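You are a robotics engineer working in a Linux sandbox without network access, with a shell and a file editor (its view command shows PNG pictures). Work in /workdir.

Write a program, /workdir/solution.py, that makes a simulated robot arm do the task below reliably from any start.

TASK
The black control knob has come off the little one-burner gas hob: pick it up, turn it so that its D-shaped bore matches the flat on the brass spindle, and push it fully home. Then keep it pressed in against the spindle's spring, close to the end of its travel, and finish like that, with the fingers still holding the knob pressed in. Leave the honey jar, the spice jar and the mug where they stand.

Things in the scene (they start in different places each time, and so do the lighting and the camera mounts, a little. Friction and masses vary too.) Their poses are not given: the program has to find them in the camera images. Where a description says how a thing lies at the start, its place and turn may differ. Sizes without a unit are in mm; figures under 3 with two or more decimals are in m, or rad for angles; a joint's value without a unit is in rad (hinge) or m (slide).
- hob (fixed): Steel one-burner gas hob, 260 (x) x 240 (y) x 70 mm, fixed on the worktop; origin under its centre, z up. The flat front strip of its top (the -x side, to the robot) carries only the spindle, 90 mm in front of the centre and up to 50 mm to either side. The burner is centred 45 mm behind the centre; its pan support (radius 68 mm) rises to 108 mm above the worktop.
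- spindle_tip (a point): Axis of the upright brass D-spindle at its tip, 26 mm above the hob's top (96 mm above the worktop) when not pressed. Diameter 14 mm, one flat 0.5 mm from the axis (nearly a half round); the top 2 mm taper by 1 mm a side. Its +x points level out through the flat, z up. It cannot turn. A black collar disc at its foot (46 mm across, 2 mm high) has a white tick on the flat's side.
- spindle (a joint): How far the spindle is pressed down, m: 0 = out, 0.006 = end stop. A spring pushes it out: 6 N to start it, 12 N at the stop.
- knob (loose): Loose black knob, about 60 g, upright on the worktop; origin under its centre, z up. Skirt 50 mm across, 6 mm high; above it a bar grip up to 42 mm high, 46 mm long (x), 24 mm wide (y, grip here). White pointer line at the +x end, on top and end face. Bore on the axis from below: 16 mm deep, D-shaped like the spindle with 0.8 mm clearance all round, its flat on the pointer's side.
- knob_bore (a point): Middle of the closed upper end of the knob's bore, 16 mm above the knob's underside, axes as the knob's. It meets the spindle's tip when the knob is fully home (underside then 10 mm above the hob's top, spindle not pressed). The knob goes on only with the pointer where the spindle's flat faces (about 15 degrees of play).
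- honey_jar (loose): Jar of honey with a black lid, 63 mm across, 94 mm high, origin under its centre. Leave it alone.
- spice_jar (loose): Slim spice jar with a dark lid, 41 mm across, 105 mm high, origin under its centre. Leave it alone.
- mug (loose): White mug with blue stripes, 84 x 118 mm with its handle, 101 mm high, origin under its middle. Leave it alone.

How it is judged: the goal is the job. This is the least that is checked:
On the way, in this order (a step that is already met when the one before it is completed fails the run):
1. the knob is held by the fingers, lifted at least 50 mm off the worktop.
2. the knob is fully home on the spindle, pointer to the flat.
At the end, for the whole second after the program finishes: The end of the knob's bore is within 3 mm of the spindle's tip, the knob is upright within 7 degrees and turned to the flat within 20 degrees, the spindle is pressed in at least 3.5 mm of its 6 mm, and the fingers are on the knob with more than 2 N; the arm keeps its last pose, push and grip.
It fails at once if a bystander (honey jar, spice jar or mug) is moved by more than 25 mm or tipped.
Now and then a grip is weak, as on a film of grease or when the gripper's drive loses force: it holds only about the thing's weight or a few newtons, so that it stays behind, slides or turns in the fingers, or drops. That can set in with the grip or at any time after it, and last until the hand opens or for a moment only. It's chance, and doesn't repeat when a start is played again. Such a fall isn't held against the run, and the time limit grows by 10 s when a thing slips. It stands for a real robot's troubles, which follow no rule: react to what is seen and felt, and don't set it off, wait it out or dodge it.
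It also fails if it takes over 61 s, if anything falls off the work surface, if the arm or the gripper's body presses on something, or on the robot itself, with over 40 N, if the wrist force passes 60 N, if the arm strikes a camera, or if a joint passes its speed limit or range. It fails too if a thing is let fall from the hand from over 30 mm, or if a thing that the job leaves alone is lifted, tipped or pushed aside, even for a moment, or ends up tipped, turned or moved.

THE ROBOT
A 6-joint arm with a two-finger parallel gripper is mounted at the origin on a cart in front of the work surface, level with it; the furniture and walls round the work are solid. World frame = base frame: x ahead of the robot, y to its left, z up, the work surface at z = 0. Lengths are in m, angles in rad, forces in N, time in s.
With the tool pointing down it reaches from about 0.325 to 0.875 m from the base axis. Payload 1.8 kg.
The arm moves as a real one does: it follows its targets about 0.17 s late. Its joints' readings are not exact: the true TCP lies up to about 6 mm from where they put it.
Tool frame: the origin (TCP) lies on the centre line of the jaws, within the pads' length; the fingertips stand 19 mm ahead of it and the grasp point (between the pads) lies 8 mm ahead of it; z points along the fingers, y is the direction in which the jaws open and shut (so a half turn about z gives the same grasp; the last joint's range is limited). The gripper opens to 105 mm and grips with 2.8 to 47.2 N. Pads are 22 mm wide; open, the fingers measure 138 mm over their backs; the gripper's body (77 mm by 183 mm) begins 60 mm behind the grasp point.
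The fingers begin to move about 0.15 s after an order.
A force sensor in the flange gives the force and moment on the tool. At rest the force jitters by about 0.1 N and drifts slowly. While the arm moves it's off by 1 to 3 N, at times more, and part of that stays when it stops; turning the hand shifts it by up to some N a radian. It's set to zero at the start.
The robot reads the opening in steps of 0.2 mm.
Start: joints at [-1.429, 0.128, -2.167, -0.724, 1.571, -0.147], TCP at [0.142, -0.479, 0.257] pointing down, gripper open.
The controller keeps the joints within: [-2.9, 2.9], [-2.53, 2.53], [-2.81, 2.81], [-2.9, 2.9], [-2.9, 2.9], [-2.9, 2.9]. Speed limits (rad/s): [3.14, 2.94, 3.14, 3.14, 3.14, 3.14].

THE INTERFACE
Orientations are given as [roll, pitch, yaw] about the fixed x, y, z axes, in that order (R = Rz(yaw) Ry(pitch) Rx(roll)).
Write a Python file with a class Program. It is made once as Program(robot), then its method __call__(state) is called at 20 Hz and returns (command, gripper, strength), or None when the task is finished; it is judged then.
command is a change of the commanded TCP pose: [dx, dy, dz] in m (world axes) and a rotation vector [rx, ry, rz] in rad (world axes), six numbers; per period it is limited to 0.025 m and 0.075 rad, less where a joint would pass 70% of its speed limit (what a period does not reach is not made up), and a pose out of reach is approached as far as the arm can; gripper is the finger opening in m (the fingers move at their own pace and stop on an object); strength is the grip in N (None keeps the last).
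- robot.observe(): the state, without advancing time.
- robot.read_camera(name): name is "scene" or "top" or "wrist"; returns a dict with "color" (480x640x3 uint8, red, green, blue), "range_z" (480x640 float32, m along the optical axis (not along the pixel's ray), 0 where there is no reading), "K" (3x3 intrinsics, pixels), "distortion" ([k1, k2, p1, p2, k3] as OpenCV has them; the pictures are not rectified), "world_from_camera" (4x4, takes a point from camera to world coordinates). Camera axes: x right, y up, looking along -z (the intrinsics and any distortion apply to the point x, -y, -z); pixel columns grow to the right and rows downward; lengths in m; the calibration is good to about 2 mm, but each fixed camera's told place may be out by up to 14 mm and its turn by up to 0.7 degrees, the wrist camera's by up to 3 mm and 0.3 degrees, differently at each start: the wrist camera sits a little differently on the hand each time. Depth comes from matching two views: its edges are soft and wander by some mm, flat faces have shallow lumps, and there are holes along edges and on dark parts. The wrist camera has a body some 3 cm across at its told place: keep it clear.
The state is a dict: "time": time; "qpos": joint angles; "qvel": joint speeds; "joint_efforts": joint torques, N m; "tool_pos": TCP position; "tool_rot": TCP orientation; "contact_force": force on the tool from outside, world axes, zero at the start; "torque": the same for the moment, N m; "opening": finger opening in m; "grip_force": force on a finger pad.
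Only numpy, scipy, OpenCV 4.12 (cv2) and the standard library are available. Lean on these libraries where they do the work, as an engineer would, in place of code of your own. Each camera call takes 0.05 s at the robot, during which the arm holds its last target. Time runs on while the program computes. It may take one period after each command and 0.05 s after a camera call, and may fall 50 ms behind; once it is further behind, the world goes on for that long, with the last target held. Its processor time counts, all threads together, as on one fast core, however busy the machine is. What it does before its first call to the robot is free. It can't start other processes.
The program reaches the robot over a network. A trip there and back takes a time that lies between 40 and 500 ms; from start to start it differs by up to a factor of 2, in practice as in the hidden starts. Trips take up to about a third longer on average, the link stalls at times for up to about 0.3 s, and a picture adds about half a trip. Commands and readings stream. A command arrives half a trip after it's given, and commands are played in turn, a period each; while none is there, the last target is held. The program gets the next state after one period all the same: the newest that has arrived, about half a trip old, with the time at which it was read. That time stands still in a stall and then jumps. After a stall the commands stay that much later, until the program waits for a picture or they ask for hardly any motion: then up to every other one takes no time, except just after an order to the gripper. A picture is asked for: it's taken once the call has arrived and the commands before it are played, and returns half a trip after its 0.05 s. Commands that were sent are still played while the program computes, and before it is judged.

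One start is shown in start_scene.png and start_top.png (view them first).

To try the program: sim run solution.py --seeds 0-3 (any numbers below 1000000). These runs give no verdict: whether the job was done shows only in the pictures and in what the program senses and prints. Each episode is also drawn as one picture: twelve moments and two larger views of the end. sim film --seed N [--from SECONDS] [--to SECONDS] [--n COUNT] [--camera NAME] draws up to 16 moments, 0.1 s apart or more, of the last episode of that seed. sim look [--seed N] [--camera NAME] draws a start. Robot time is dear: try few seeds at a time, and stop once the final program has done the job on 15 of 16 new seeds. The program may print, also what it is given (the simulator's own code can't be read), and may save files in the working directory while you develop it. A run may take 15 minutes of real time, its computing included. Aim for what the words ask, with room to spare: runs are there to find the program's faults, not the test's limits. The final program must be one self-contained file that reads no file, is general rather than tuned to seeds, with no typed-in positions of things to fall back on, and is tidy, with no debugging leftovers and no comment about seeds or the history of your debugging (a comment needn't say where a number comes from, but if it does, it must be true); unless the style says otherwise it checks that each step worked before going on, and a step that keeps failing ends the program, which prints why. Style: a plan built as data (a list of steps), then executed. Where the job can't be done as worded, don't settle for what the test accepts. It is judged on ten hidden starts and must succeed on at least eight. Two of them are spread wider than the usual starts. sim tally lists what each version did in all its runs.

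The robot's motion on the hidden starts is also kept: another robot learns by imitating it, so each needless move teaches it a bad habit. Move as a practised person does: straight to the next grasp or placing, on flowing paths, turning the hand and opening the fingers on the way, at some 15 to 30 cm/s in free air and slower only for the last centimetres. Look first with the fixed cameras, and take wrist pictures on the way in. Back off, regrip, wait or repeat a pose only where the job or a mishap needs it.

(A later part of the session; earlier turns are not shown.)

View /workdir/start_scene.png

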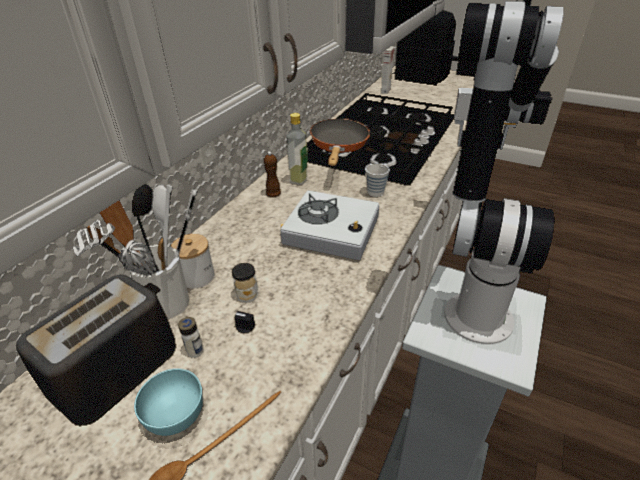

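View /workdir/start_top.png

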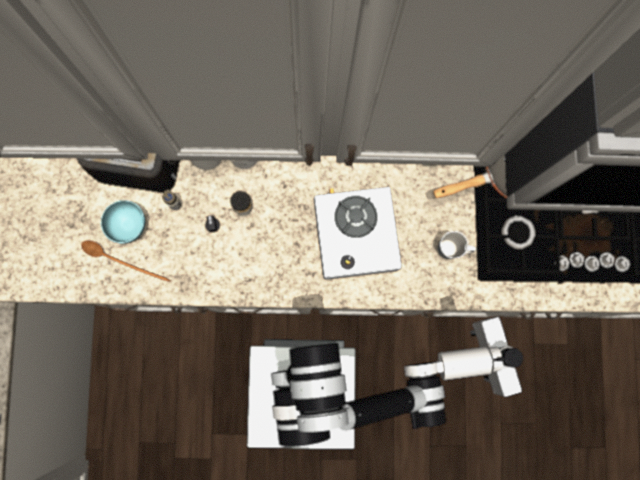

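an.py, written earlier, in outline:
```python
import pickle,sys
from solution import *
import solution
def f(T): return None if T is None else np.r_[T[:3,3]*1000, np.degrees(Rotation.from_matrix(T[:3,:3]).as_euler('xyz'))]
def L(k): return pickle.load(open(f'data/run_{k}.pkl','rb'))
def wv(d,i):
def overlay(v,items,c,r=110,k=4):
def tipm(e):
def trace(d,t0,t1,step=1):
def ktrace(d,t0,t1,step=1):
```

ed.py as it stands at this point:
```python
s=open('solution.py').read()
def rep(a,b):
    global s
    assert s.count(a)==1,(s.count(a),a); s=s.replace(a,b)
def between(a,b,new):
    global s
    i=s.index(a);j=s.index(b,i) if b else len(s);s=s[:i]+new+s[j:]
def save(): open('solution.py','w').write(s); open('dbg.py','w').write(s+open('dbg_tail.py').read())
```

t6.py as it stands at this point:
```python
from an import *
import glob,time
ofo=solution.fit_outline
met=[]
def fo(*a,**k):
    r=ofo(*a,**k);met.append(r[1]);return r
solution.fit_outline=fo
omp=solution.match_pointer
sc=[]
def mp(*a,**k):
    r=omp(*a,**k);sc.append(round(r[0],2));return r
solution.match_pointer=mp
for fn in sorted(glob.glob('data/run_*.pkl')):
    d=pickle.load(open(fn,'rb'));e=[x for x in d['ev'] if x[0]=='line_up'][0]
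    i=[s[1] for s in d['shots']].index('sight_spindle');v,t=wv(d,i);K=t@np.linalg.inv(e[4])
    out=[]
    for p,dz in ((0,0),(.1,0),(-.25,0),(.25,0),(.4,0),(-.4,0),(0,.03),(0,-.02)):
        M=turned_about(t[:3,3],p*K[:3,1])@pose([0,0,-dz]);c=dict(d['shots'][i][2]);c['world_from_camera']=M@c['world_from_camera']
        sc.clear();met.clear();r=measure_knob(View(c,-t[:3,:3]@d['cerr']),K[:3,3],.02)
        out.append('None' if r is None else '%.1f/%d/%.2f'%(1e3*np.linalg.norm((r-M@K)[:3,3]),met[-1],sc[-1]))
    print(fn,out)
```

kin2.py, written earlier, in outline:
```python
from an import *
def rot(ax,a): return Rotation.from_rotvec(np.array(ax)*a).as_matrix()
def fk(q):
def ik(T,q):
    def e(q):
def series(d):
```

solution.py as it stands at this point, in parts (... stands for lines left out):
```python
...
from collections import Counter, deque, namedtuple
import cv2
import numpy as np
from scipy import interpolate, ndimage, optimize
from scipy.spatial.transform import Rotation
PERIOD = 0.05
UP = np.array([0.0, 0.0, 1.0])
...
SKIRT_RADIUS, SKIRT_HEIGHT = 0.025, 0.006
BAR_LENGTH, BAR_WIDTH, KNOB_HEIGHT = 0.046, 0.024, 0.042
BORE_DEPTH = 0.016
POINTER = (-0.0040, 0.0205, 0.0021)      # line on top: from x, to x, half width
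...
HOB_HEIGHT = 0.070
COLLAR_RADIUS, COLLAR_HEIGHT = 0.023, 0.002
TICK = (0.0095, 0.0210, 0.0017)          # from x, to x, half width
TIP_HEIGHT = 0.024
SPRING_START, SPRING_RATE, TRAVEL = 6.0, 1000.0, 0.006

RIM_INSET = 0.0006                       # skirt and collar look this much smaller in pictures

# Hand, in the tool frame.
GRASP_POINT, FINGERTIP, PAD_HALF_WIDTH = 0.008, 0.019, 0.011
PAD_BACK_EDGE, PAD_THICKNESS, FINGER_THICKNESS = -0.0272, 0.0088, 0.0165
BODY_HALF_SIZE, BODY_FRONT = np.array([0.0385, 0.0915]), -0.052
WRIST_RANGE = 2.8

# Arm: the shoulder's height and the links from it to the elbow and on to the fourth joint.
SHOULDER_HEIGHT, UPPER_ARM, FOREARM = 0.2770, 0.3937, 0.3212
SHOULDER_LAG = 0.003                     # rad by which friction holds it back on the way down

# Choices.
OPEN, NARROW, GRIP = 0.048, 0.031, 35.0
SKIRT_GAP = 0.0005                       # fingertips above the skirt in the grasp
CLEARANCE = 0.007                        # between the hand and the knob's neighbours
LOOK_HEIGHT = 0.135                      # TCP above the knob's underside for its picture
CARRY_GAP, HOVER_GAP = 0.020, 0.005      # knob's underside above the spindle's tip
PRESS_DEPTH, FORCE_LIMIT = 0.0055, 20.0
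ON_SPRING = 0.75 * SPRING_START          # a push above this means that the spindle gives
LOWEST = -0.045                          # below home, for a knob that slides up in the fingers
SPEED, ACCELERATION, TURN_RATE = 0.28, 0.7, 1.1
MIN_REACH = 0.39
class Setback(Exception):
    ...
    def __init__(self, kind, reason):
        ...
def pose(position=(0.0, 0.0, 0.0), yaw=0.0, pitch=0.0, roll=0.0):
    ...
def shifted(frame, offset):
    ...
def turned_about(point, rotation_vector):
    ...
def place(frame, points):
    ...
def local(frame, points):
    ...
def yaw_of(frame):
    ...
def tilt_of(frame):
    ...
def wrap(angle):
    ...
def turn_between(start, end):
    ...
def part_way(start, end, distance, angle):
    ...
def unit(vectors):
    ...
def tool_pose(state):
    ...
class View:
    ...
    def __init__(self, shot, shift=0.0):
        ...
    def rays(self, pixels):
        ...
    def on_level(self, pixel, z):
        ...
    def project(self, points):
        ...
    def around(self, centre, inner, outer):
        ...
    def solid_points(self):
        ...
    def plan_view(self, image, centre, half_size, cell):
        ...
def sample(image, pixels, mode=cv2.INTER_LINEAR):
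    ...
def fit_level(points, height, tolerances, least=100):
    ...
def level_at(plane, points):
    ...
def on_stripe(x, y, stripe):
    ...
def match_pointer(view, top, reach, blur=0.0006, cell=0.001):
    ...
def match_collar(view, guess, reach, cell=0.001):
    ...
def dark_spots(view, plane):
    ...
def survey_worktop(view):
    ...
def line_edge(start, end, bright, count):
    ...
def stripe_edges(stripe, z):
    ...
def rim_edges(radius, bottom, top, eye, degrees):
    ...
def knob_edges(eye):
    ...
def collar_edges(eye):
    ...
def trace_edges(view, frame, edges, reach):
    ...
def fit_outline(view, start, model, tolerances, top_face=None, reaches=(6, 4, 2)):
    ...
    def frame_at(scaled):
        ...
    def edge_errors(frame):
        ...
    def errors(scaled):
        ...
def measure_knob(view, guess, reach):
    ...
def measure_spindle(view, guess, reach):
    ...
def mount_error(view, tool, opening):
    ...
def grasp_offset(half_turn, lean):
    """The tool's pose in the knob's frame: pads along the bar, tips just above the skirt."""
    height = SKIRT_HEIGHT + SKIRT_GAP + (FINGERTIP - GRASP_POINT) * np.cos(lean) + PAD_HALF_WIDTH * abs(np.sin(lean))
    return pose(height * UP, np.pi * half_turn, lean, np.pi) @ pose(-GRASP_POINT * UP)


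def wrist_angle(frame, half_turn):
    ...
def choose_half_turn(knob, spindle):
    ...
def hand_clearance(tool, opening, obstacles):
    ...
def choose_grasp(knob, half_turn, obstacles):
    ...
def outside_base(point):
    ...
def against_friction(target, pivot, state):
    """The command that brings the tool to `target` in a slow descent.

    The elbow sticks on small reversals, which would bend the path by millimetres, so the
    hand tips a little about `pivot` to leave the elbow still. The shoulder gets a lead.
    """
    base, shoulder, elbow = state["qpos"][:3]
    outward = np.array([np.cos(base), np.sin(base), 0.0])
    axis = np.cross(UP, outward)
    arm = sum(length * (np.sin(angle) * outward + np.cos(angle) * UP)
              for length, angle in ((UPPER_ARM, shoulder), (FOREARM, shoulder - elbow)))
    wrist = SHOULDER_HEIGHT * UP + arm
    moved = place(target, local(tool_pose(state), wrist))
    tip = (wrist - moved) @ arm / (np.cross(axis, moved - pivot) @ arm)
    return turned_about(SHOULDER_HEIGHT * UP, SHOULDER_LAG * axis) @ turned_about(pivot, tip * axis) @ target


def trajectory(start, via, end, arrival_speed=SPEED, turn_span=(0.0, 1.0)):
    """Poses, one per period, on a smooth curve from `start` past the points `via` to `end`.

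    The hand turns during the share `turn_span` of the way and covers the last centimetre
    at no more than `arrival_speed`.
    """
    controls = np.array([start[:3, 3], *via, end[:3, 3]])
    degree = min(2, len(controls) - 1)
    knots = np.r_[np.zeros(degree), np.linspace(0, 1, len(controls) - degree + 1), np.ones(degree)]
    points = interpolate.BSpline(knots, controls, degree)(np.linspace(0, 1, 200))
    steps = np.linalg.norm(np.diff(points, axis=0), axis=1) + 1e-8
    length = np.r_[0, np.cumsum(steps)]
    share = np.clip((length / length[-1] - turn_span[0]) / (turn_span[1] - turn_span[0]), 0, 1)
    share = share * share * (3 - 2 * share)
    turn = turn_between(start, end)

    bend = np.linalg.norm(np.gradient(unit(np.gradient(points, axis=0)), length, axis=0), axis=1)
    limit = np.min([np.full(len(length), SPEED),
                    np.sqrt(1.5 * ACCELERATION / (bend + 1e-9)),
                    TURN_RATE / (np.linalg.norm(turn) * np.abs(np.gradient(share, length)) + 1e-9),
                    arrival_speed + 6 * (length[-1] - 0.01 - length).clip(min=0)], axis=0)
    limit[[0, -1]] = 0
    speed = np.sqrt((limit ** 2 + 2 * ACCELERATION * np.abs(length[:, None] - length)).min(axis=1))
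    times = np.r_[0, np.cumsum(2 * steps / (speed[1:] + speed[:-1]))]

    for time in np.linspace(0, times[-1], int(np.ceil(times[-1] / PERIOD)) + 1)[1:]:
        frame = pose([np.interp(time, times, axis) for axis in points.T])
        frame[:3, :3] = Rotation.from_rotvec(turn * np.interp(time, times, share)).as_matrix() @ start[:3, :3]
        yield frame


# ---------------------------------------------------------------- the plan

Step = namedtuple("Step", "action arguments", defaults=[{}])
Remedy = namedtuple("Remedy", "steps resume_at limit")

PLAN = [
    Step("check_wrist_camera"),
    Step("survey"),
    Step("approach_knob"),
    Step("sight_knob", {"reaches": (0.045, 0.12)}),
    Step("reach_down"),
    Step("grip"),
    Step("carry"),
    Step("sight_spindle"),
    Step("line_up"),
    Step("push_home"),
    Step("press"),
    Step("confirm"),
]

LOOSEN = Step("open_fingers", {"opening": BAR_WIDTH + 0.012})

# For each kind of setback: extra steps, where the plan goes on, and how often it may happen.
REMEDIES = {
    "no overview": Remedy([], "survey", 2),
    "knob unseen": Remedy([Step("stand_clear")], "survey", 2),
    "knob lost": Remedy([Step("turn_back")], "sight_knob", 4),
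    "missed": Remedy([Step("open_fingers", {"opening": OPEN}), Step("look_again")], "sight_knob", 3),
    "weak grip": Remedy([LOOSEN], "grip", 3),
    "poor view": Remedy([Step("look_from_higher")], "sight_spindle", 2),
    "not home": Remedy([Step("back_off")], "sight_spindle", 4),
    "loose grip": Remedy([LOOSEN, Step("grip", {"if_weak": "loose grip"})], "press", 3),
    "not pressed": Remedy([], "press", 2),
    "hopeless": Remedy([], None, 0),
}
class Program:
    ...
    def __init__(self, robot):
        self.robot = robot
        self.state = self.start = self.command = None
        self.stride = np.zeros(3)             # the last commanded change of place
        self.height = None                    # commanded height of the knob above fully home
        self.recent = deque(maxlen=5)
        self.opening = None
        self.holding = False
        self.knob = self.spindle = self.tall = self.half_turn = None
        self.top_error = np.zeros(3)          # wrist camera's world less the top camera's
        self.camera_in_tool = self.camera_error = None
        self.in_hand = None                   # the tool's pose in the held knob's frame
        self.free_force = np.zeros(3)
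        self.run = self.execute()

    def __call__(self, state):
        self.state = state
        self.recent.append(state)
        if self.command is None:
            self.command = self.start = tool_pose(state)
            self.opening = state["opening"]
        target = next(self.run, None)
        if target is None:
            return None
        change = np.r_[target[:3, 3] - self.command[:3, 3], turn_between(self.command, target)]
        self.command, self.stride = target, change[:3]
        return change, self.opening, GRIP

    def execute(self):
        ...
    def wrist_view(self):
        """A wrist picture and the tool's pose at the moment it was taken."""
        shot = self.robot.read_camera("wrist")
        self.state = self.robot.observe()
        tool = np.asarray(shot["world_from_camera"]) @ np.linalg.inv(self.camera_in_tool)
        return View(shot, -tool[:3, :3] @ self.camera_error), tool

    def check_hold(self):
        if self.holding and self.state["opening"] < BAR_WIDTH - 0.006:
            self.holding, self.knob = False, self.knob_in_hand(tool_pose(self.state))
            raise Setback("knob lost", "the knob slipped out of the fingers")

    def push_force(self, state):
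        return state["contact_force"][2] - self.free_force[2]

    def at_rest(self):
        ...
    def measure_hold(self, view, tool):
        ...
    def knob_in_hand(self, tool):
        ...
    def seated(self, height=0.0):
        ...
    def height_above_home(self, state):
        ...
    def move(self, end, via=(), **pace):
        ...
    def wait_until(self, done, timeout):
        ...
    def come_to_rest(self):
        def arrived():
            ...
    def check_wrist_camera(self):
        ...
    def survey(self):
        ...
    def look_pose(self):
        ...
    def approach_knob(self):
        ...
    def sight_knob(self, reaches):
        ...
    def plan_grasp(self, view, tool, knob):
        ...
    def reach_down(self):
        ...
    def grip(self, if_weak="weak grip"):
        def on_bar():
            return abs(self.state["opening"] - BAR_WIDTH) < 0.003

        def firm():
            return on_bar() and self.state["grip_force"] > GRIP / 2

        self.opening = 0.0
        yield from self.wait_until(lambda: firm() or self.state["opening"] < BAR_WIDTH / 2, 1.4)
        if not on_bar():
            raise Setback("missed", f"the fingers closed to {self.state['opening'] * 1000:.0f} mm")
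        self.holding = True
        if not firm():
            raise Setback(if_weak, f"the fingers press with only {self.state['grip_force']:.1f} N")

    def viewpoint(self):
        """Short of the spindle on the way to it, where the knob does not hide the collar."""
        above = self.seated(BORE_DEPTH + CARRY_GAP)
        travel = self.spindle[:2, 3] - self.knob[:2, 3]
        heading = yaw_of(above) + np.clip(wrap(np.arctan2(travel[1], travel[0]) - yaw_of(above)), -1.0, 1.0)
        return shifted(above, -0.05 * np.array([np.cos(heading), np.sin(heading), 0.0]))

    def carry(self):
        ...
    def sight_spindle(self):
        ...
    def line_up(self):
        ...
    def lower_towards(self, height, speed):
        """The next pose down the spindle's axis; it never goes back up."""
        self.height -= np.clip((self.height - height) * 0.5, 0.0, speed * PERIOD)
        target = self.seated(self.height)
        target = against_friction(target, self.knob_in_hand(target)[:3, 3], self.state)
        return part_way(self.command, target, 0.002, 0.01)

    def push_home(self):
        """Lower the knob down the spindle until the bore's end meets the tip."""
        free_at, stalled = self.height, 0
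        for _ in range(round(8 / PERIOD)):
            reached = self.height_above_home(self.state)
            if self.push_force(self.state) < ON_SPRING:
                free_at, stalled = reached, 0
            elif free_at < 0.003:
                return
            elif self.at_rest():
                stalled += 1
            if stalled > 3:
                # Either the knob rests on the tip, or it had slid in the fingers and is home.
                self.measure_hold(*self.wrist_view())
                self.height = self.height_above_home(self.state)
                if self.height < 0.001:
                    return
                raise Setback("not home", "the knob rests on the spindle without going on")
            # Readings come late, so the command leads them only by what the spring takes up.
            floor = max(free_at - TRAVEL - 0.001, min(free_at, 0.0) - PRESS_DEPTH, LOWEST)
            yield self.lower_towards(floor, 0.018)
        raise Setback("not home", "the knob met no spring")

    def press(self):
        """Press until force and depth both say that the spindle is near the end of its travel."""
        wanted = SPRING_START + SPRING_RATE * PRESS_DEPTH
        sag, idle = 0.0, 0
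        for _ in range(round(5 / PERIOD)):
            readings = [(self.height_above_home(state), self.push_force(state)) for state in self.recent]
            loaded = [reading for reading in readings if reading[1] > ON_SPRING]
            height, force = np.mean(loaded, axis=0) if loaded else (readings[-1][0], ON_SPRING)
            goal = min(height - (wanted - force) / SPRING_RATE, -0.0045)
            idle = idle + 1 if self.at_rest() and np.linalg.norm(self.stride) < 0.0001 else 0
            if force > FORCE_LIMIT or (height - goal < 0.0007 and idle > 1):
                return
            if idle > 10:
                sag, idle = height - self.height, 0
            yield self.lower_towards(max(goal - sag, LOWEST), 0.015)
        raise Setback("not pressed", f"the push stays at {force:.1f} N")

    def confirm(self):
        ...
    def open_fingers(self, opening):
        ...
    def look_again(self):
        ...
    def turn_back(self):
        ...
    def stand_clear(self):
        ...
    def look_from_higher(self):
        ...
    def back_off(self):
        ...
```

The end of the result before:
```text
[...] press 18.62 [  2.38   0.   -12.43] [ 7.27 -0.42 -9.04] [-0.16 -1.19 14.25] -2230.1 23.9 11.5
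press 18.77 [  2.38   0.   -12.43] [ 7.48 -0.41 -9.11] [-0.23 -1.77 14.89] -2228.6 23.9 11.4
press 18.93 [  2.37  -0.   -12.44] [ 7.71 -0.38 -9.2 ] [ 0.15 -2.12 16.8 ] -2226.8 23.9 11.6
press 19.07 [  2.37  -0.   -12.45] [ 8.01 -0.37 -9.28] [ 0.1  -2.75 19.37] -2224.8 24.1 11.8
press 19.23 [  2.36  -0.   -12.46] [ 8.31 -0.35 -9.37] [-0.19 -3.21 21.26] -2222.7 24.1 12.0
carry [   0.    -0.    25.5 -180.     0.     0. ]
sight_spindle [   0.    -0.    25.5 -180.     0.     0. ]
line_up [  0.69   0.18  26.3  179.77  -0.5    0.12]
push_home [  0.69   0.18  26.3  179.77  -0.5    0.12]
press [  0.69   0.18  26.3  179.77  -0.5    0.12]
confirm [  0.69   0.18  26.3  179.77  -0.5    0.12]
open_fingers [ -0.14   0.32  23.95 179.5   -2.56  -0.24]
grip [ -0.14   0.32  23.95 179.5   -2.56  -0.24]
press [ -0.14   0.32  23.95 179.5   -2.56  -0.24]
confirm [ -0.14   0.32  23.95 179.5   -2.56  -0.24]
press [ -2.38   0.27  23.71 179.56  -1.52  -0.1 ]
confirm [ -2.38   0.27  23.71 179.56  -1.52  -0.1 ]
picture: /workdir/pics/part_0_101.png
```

```bash
cd /workdir; sim film --seed 122 --from 7.9 --to 9.4 --camera top; python3 -c "
from an import *
d=L(102437671);trace(d,5.2,7.4,2)
d=L(108069424);print([(s[0],s[1]) for s in d['shots']])
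ims=[]
for i,s in enumerate(d['shots']):
    if s[0]=='wrist' and i>2:
        v,t=wv(d,i);h=cv2.applyColorMap(np.clip((s[2]['range_z']-.15)/.2*255,0,255).astype(np.uint8),cv2.COLORMAP_JET);h[s[2]['range_z']==0]=0
        ims.append(np.vstack([(255*(v.color[...,::-1]/255)**.5).astype(np.uint8),h]))
cv2.imwrite('a.png',np.hstack(ims))
"
```

View /workdir/a.png

```text
picture: /workdir/pics/part_1_122.png
grip 5.28 [457.23 211.77  24.03] [457.36 211.5   27.03] [2.17 3.38 0.46] 48.0 0.0
grip 5.38 [457.23 211.77  24.03] [457.19 211.44  25.43] [2.18 3.98 0.21] 42.8 0.0
grip 5.47 [457.23 211.77  24.03] [457.45 211.52  25.49] [ 2.38  3.73 -0.21] 25.7 0.0
carry 5.58 [457.23 211.77  27.53] [457.49 211.51  25.51] [ 2.13  3.92 -0.67] 24.1 35.0
carry 5.67 [457.23 211.77  38.  ] [457.47 211.53  25.52] [ 2.17  3.92 -0.71] 24.1 35.0
carry 5.78 [457.23 211.77  55.48] [457.47 211.53  25.51] [ 1.86  3.88 -0.62] 24.1 35.0
carry 5.88 [457.23 211.77  79.93] [457.57 211.56  25.83] [ 2.01  3.77 -0.97] 24.1 35.0
carry 5.97 [457.28 209.96 107.22] [457.7  211.58  30.67] [ 1.77  3.61 -1.37] 24.1 35.0
carry 6.08 [457.55 200.57 127.12] [460.   212.27  45.67] [ 1.71  4.1  -1.18] 24.1 35.0
carry 6.17 [458.03 183.5  139.18] [460.57 212.44  66.76] [ 1.84  3.77 -0.93] 24.1 35.0
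carry 6.28 [458.77 157.64 143.78] [461.25 212.64  93.23] [ 2.98  4.5  -0.11] 24.1 35.0
carry 6.38 [459.56 129.68 143.29] [461.75 209.5  118.73] [2.64 4.03 1.35] 24.1 35.0
carry 6.47 [460.35 101.73 142.7 ] [462.26 197.01 136.2 ] [ 2.24  4.8  -0.12] 24.1 35.0
carry 6.58 [461.15  73.77 142.1 ] [463.16 175.91 145.18] [2.07 3.25 0.53] 24.1 35.0
carry 6.67 [461.94  45.81 141.51] [463.64 149.61 146.84] [3.71 3.63 0.1 ] 24.1 35.0
carry 6.78 [462.71  18.76 140.94] [462.69 121.57 144.23] [ 1.59  2.58 -1.24] 24.1 35.0
carry 6.88 [463.3   -2.18 140.49] [463.58  93.53 143.19] [2.86 3.43 0.27] 24.1 35.0
carry 6.97 [463.7  -16.11 140.2 ] [464.72  65.45 142.59] [2.89 2.82 0.27] 24.1 35.0
carry 7.08 [463.87 -22.27 140.07] [465.76  38.13 142.04] [ 2.22  0.94 -1.91] 24.1 35.0
line_up 7.17 [464.17 -24.78 139.81] [466.66  14.44 142.01] [ 2.64  0.86 -0.21] 24.1 35.0
[('wrist', 'check_wrist_camera'), ('top', 'survey'), ('wrist', 'sight_knob'), ('wrist', 'sight_knob'), ('top', 'survey'), ('wrist', 'sight_knob'), ('top', 'survey'), ('wrist', 'sight_knob')]
```

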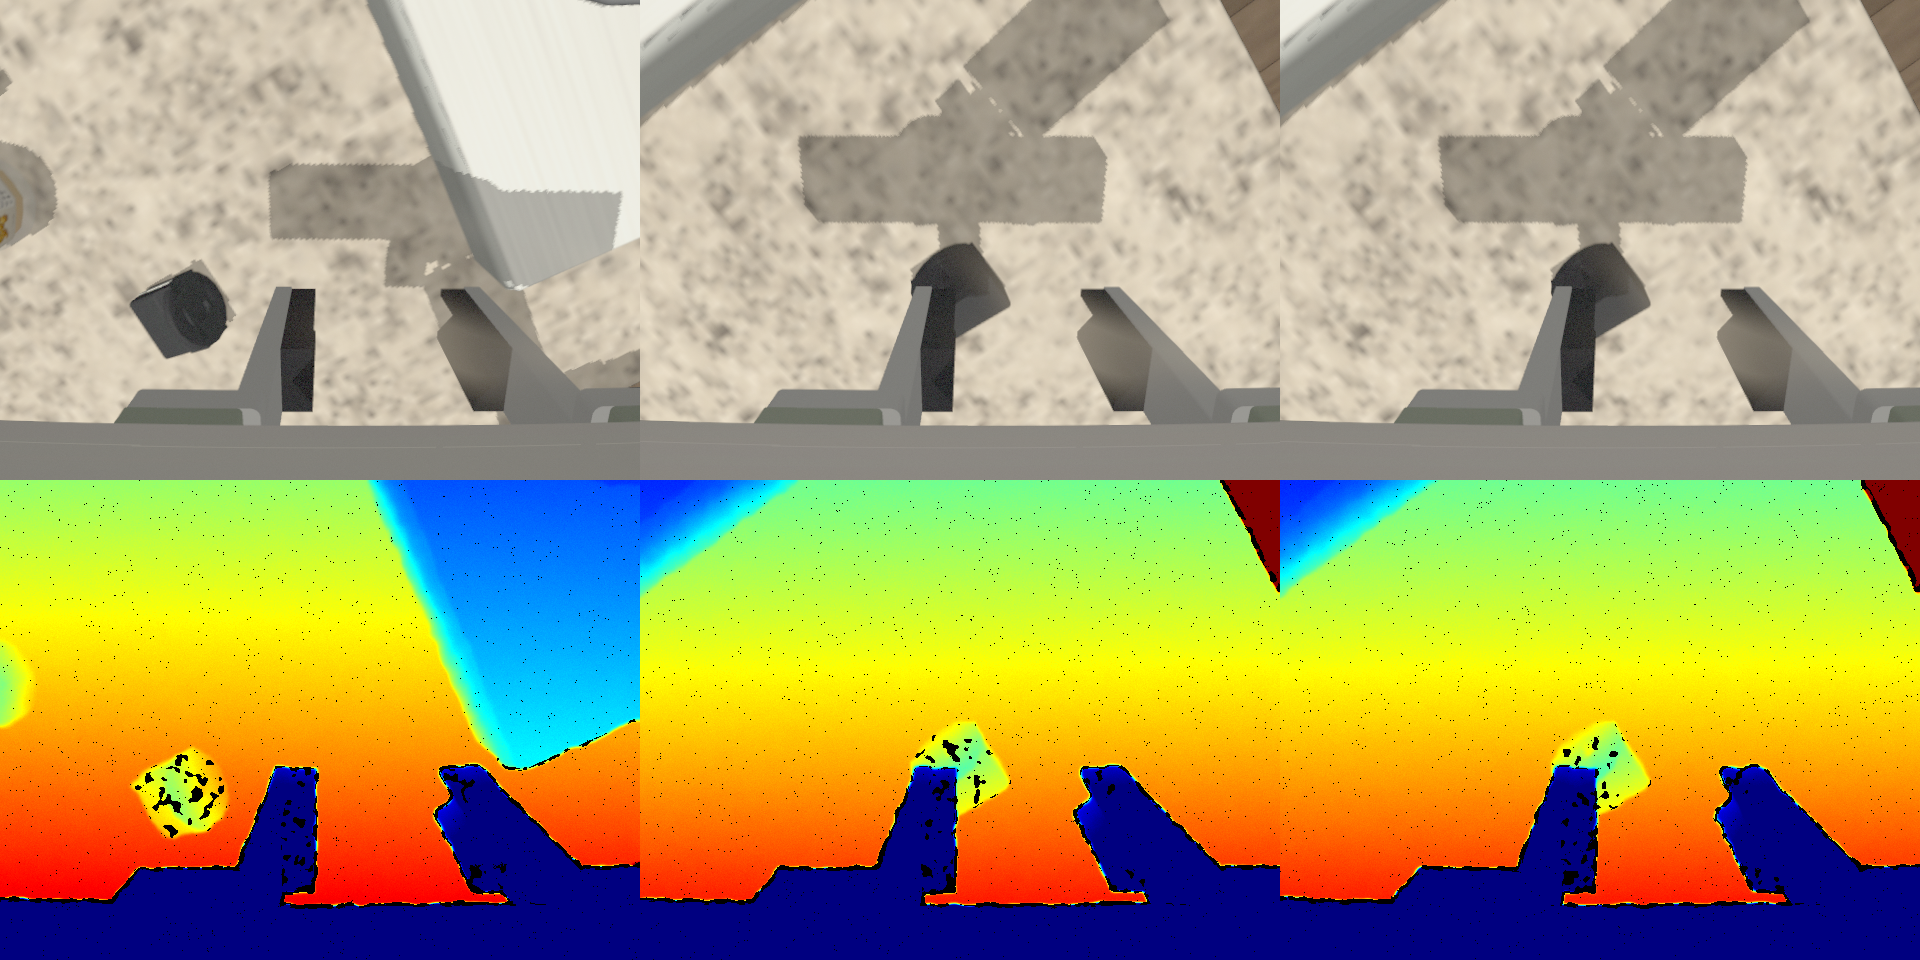

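View /workdir/pics/part_1_122.png

```bash
cd /workdir; python3 -c "
from an import *
d=L(108069424);trace(d,7.7,8.7,2);print(f(d['ev'][-1][3]));print([(e[0],f(e[2])) for e in d['ev'][6:]])
d=L(102437671);print([(round(l[1]['time'],2),round(l[1]['grip_force'],1)) for l in d['log'] if 7<l[1]['time']<8.2])"
```

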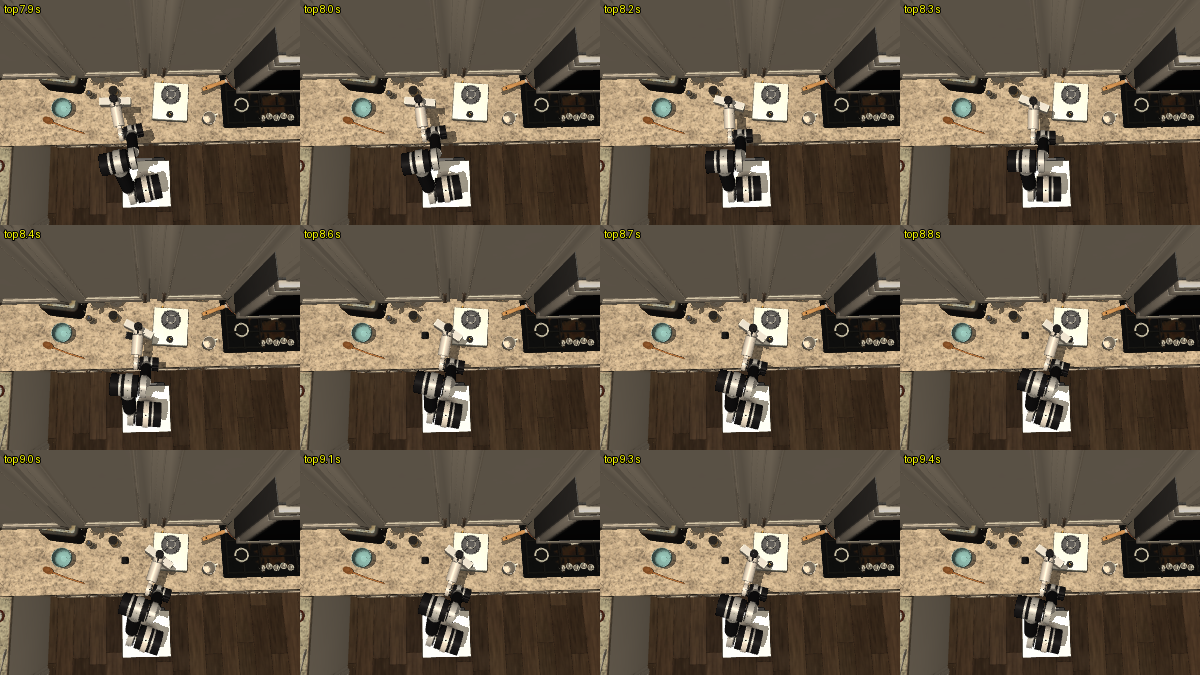

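```text
carry 7.73 [493.83 107.2  140.95] [511.47 220.24 143.67] [-0.39  2.22  0.68] 23.9 35.0
carry 7.83 [489.53  79.56 140.66] [507.57 192.45 143.4 ] [-1.29  2.45 -0.17] 23.9 35.0
carry 7.93 [485.22  51.92 140.36] [503.67 164.66 143.14] [-0.56  1.36 -1.03] 23.9 35.0
carry 8.03 [480.92  24.27 140.07] [499.75 136.87 142.87] [-1.17  1.45 -0.78] 23.9 35.0
carry 8.13 [476.61  -3.37 139.77] [495.84 109.04 142.6 ] [ 0.09 -0.37 -0.05] 25.1 0.0
carry 8.23 [472.31 -31.01 139.48] [492.01  81.22 142.42] [-1.7   1.09  0.87] 29.3 0.0
carry 8.33 [468.02 -58.54 139.18] [488.08  53.4  142.16] [-1.27  2.16 -0.7 ] 28.5 0.0
turn_back 8.43 [464.47 -81.36 138.94] [484.11  25.55 141.85] [-0.16  2.72 -0.89] 13.9 0.0
turn_back 8.53 [462.76 -92.32 138.82] [480.15  -2.3  141.56] [-1.71  1.96 -0.14] 2.0 0.0
look_again 8.63 [462.78 -92.36 138.81] [476.15 -30.1  141.27] [ 0.45  1.34 -0.86] 0.4 0.0
[ 453.07 -163.37   69.09    0.      0.    -40.  ]
[('carry', array([532.39, 354.77,  -2.91,   0.  ,   0.  ,  21.68])), ('turn_back', array([484.21,  25.52, 116.35,   0.05,  -0.23, -29.09])), ('look_again', array([484.21,  25.52,   0.  ,   0.  ,   0.  , -29.09])), ('sight_knob', array([484.21,  25.52,   0.  ,   0.  ,   0.  , -29.09])), ('stand_clear', array([484.21,  25.52,   0.  ,   0.  ,   0.  , -29.09])), ('survey', array([484.21,  25.52,   0.  ,   0.  ,   0.  , -29.09])), ('approach_knob', array([ 468.63,  139.41,   -2.91,    0.  ,    0.  , -126.  ])), ('sight_knob', array([ 468.63,  139.41,   -2.91,    0.  ,    0.  , -126.  ])), ('stand_clear', array([ 468.63,  139.41,   -2.91,    0.  ,    0.  , -126.  ])), ('survey', array([ 468.63,  139.41,   -2.91,    0.  ,    0.  , -126.  ])), ('approach_knob', array([ 468.68,  139.43,   -2.91,    0.  ,    0.  , -126.  ])), ('sight_knob', array([ 468.68,  139.43,   -2.91,    0.  ,    0.  , -126.  ]))]
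[(7.03, 35.0), (7.08, 35.0), (7.12, 35.0), (7.17, 35.0), (7.57, 35.0), (7.62, 35.0), (7.67, 35.0), (7.72, 35.0), (7.77, 35.0), (7.82, 35.0), (7.87, 35.0), (7.92, 35.0), (7.97, 35.0), (8.02, 35.0), (8.07, 35.0), (8.12, 35.0), (8.17, 35.0)]
```

```bash
cd /workdir; python3 - <<'E'
from ed import *
between("    moved = place(target, local(tool_pose(state), wrist))","def trajectory(",'''    wrist_in_tool = local(tool_pose(state), wrist)
    for _ in range(3):
        moved = place(target, wrist_in_tool)
        reach = moved - SHOULDER_HEIGHT * UP
        tip = (arm @ arm - reach @ reach) / (2 * np.cross(axis, moved - pivot) @ reach)
        target = turned_about(pivot, tip * axis) @ target
    return turned_about(SHOULDER_HEIGHT * UP, SHOULDER_LAG * axis) @ target


''')
rep("hand tips a little about `pivot` to leave the elbow still. The shoulder gets a lead.","hand tips a little about `pivot` to leave the elbow as in `state`. The shoulder gets a lead.")
rep("self.knob_in_hand(target)[:3, 3], self.state)","self.knob_in_hand(target)[:3, 3], self.lined_up)")
rep('''        for _ in range(round(8 / PERIOD)):
''','''        for tick in range(round(8 / PERIOD)):
            if tick < 5:                      # the elbow may still be creeping to its stop
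                self.lined_up = self.state
''')
rep("        self.height = None ","        self.lined_up = None                  # the state above the spindle, before the descent\n        self.height = None ")
rep("= -0.0272, 0.0088","= -0.0265, 0.0088")
rep("SKIRT_GAP = 0.0005                       # fingertips above the skirt in the grasp\n","")
rep("SKIRT_HEIGHT + SKIRT_GAP + ","SKIRT_HEIGHT + ")
rep('''"""The tool's pose in the knob's frame: pads along the bar, tips just above the skirt."""''','''"""The tool's pose in the knob's frame: pads along the bar, tips down at the skirt."""''')
rep("sag, idle = 0.0, 0","sag, idle = 0.0003, 0")
rep("OPEN, NARROW, GRIP = 0.048, 0.031, 35.0","OPEN, NARROW = 0.048, 0.031\nGRIP, TIGHT_GRIP = 35.0, 47.0")
rep("return change, self.opening, GRIP","return change, self.opening, self.strength")
rep("        self.opening = None\n","        self.opening, self.strength = None, GRIP\n")
rep("        self.recent.append(state)\n",'''        if not self.recent or state["time"] > self.recent[-1]["time"]:
            self.recent.append(state)
''')
rep('''    def check_hold(self):
''','''    def check_hold(self):
        if self.holding and self.state["grip_force"] < 0.75 * GRIP:
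            self.strength = TIGHT_GRIP
''')
between("        def on_bar():","    def viewpoint(",'''        def on_bar():
            return all(abs(state["opening"] - BAR_WIDTH) < 0.003 for state in list(self.recent)[-2:])

        self.opening, self.strength = 0.0, GRIP
        yield from self.wait_until(lambda: on_bar() or self.state["opening"] < BAR_WIDTH / 2, 1.6)
        if not on_bar():
            raise Setback("missed", f"the fingers closed to {self.state['opening'] * 1000:.0f} mm")
        if not (yield from self.wait_until(lambda: self.state["grip_force"] > 0.75 * GRIP, 0.15)):
            raise Setback(if_weak, f"the fingers press with only {self.state['grip_force']:.1f} N")
        self.holding = True

''')
rep('Remedy([LOOSEN], "grip", 3)','Remedy([LOOSEN], "grip", 4)')
save()
E
python3 t6.py 2>&1 | cut -c1-200
cat > t7.py <<'E'
from kin2 import *
for lean in (0,.2,-.2,.35,-.35):
  for x,y,yaw in ((.40,-.1,-.5),(.52,0,.3),(.45,-.15,-.8)):
    G=grasp_offset(0,lean);K=lambda h:pose([x,y,.08+h],yaw)
    T=K(.021)@G;q=ik(T,np.array([-.3,.3,-2.4,-1,1.57,0]));r,p,w=Rotation.from_matrix(T[:3,:3]).as_euler('xyz')
    st=dict(qpos=q,tool_pos=T[:3,3],tool_rot=[r,p,w])
    C=against_friction(K(-.006)@G,K(-.006)[:3,3],st);print(lean,x,q,(ik(C,q)-q)*1000,np.degrees(np.linalg.norm(turn_between(T,C))).round(1))
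E
python3 t7.py; sim run dbg.py --seeds 101,8-12
```

```text
data/run_102341238.pkl ['0.0/71/0.85', '0.1/71/0.84', '0.6/71/0.72', '0.4/71/0.81', '0.7/71/0.82', '0.8/64/0.66', 'None', '0.0/71/0.84']
data/run_102437671.pkl ['0.0/64/0.89', '0.1/64/0.90', '0.2/64/0.80', '0.4/64/0.89', '0.5/63/0.88', '0.6/64/0.81', 'None', '0.0/64/0.88']
data/run_102646819.pkl ['0.0/68/0.94', '0.1/68/0.91', '0.3/68/0.83', '0.3/68/0.90', '0.5/68/0.91', '0.8/55/0.79', '0.0/68/0.92', '0.0/69/0.91']
Traceback (most recent call last):
  File "/workdir/t6.py", line 14, in <module>
    d=pickle.load(open(fn,'rb'));e=[x for x in d['ev'] if x[0]=='line_up'][0]
                                   ~~~~~~~~~~~~~~~~~~~~~~~~~~~~~~~~~~~~~~~^^^
IndexError: list index out of range
0 0.4 [-0.42  0.39 -2.59 -1.41  1.57  0.08] [ -0.   117.74  -0.   -97.06  -0.     0.  ] 1.2
0 0.52 [-0.14  0.51 -2.25 -1.19  1.57 -0.44] [  0.    81.65  -0.   -66.71   0.     0.  ] 0.9
0 0.45 [-0.48  0.45 -2.4  -1.28  1.57  0.32] [ -0.    93.76  -0.   -76.91  -0.    -0.  ] 1.0
0.2 0.4 [-0.43  0.29 -2.42 -0.95  1.58  0.07] [ -0.    95.13  -0.   -66.51  -0.    -0.  ] 1.6
0.2 0.52 [-0.11  0.47 -2.09 -0.81  1.49 -0.4 ] [  0.   70.6  -0.  -49.5  -0.    0. ] 1.2
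0.2 0.45 [-0.5   0.39 -2.25 -0.87  1.63  0.29] [ -0.    79.78  -0.   -55.85  -0.    -0.  ] 1.4
-0.2 0.4 [-0.41  0.63 -2.72 -1.98  1.55  0.08] [   0.    182.52   -0.   -190.76   -0.      0.  ] 0.5
-0.2 0.52 [-0.18  0.6  -2.38 -1.58  1.66 -0.47] [  -0.    103.98   -0.   -104.25    0.     -0.  ] 0.0
-0.2 0.45 [-0.45  0.59 -2.51 -1.72  1.5   0.35] [  -0.    125.02   -0.   -127.52   -0.     -0.  ] 0.1
0.35 0.4 [-0.43  0.29 -2.29 -0.66  1.59  0.06] [  0.    85.6   -0.   -55.06   0.    -0.  ] 1.7
0.35 0.52 [-0.09  0.49 -1.96 -0.55  1.44 -0.37] [  0.    65.33  -0.   -42.29  -0.     0.  ] 1.3
0.35 0.45 [-0.52  0.39 -2.12 -0.6   1.67  0.27] [ -0.    73.37  -0.   -47.34   0.    -0.  ] 1.5
-0.35 0.4 [-0.41  0.9  -2.77 -2.46  1.54  0.09] [  0.     5.43  42.87 118.02  -0.     0.  ] 4.6
-0.35 0.52 [-0.21  0.72 -2.44 -1.9   1.74 -0.48] [  -0.    162.56   -0.   -209.38    0.     -0.  ] 2.7
-0.35 0.45 [-0.42  0.75 -2.56 -2.07  1.44  0.36] [   0.   -241.12  503.3  1434.78   -0.     -0.  ] 39.6
seed 101: ran (20.19 s, 0.34 s of it while the program computed)
  peaks (forces smoothed over 0.04 s; joint_speed as a share of its limit): {'wrist_N': 11.53, 'joint_speed': 0.64}
  printed:
    The knob is 5.5 mm down with 10.9 N, 0 deg from the flat and 2 deg from upright.
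    Done: the knob is home and held pressed in.
    101191085 check_wrist_camera@0.0 survey@0.0 approach_knob@0.0 sight_knob@4.1 reach_down@4.7 grip@5.7 carry@6.3 sight_spindle@8.2 line_up@8.6 push_home@10.9 press@16.5 confirm@18.3
    in_hand ([-7.93, 0.11, 36.6], [179.8, -13.3, -0.2]) F 11.1 h -5.4 grip 47.0
seed 8: ran (12.8 s, 0.32 s of it while the program computed)
  peaks (forces smoothed over 0.04 s; joint_speed as a share of its limit): {'wrist_N': 13.01, 'joint_speed': 0.28}
  printed:
    The knob is 5.4 mm down with 11.3 N, 0 deg from the flat and 1 deg from upright.
    Done: the knob is home and held pressed in.
    100030067 check_wrist_camera@0.0 survey@0.0 approach_knob@0.0 sight_knob@3.9 reach_down@4.1 grip@5.2 carry@5.7 sight_spindle@7.8 line_up@8.0 push_home@9.2 press@10.7 confirm@11.1
    in_hand ([-0.76, 0.21, 26.1], [179.7, -0.7, 0.3]) F 11.2 h -5.0 grip 35.0
seed 9: ran (13.19 s, 0.37 s of it while the program computed)
  peaks (forces smoothed over 0.04 s; joint_speed as a share of its limit): {'wrist_N': 13.33, 'joint_speed': 0.28}
  printed:
    The knob is 6.2 mm down with 12.7 N, 0 deg from the flat and 0 deg from upright.
    Done: the knob is home and held pressed in.
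    100675961 check_wrist_camera@0.0 survey@0.0 approach_knob@0.0 sight_knob@3.9 reach_down@4.1 grip@5.2 carry@5.8 sight_spindle@7.7 line_up@8.0 push_home@9.2 press@11.3 confirm@11.5
    in_hand ([-0.69, 0.12, 30.77], [179.8, 0.5, 0.1]) F 13.2 h -6.1 grip 47.0
seed 10: ran (14.67 s, 0.31 s of it while the program computed)
  peaks (forces smoothed over 0.04 s; joint_speed as a share of its limit): {'wrist_N': 11.16, 'joint_speed': 0.28}
  printed:
    The knob is 4.9 mm down with 11.5 N, 0 deg from the flat and 0 deg from upright.
    Done: the knob is home and held pressed in.
    119887741 check_wrist_camera@0.0 survey@0.0 approach_knob@0.0 sight_knob@4.5 reach_down@4.8 grip@5.9 carry@6.5 sight_spindle@9.2 line_up@9.6 push_home@10.7 press@12.3 confirm@12.9
    in_hand ([0.44, 0.01, 25.6], [179.9, -0.7, -0.2]) F 11.4 h -4.9 grip 35.0
seed 11: ran (14.01 s, 0.31 s of it while the program computed)
  peaks (forces smoothed over 0.04 s; joint_speed as a share of its limit): {'wrist_N': 13.13, 'joint_speed': 0.52}
  printed:
    The knob is 5.1 mm down with 11.3 N, 0 deg from the flat and 0 deg from upright.
    Done: the knob is home and held pressed in.
    110138101 check_wrist_camera@0.0 survey@0.0 approach_knob@0.0 sight_knob@4.1 reach_down@4.5 grip@5.6 carry@6.2 sight_spindle@8.1 line_up@8.5 push_home@9.8 press@11.6 confirm@12.2
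    in_hand ([-4.49, 0.43, 27.39], [179.4, -10.6, 1.0]) F 11.2 h -5.2 grip 35.0
seed 12: ran (13.35 s, 0.34 s of it while the program computed)
  peaks (forces smoothed over 0.04 s; joint_speed as a share of its limit): {'wrist_N': 10.83, 'joint_speed': 0.26}
  printed:
    The knob is 5.2 mm down with 11.4 N, 0 deg from the flat and 1 deg from upright.
    Done: the knob is home and held pressed in.
    101002314 check_wrist_camera@0.0 survey@0.0 approach_knob@0.0 sight_knob@4.1 reach_down@4.4 grip@5.5 carry@6.1 sight_spindle@8.2 line_up@8.4 push_home@9.6 press@11.1 confirm@11.6
    in_hand ([1.37, -0.11, 25.87], [179.9, -0.4, 0.2]) F 11.1 h -5.2 grip 35.0
seed 8 drawn, picture: /workdir/pics/film_34_8.png
seed 9 drawn, picture: /workdir/pics/film_34_9.png
seed 10 drawn, picture: /workdir/pics/film_34_10.png
seed 11 drawn, picture: /workdir/pics/film_34_11.png
seed 12 drawn, picture: /workdir/pics/film_34_12.png
seed 101 drawn, picture: /workdir/pics/film_34_101.png
6 run
```

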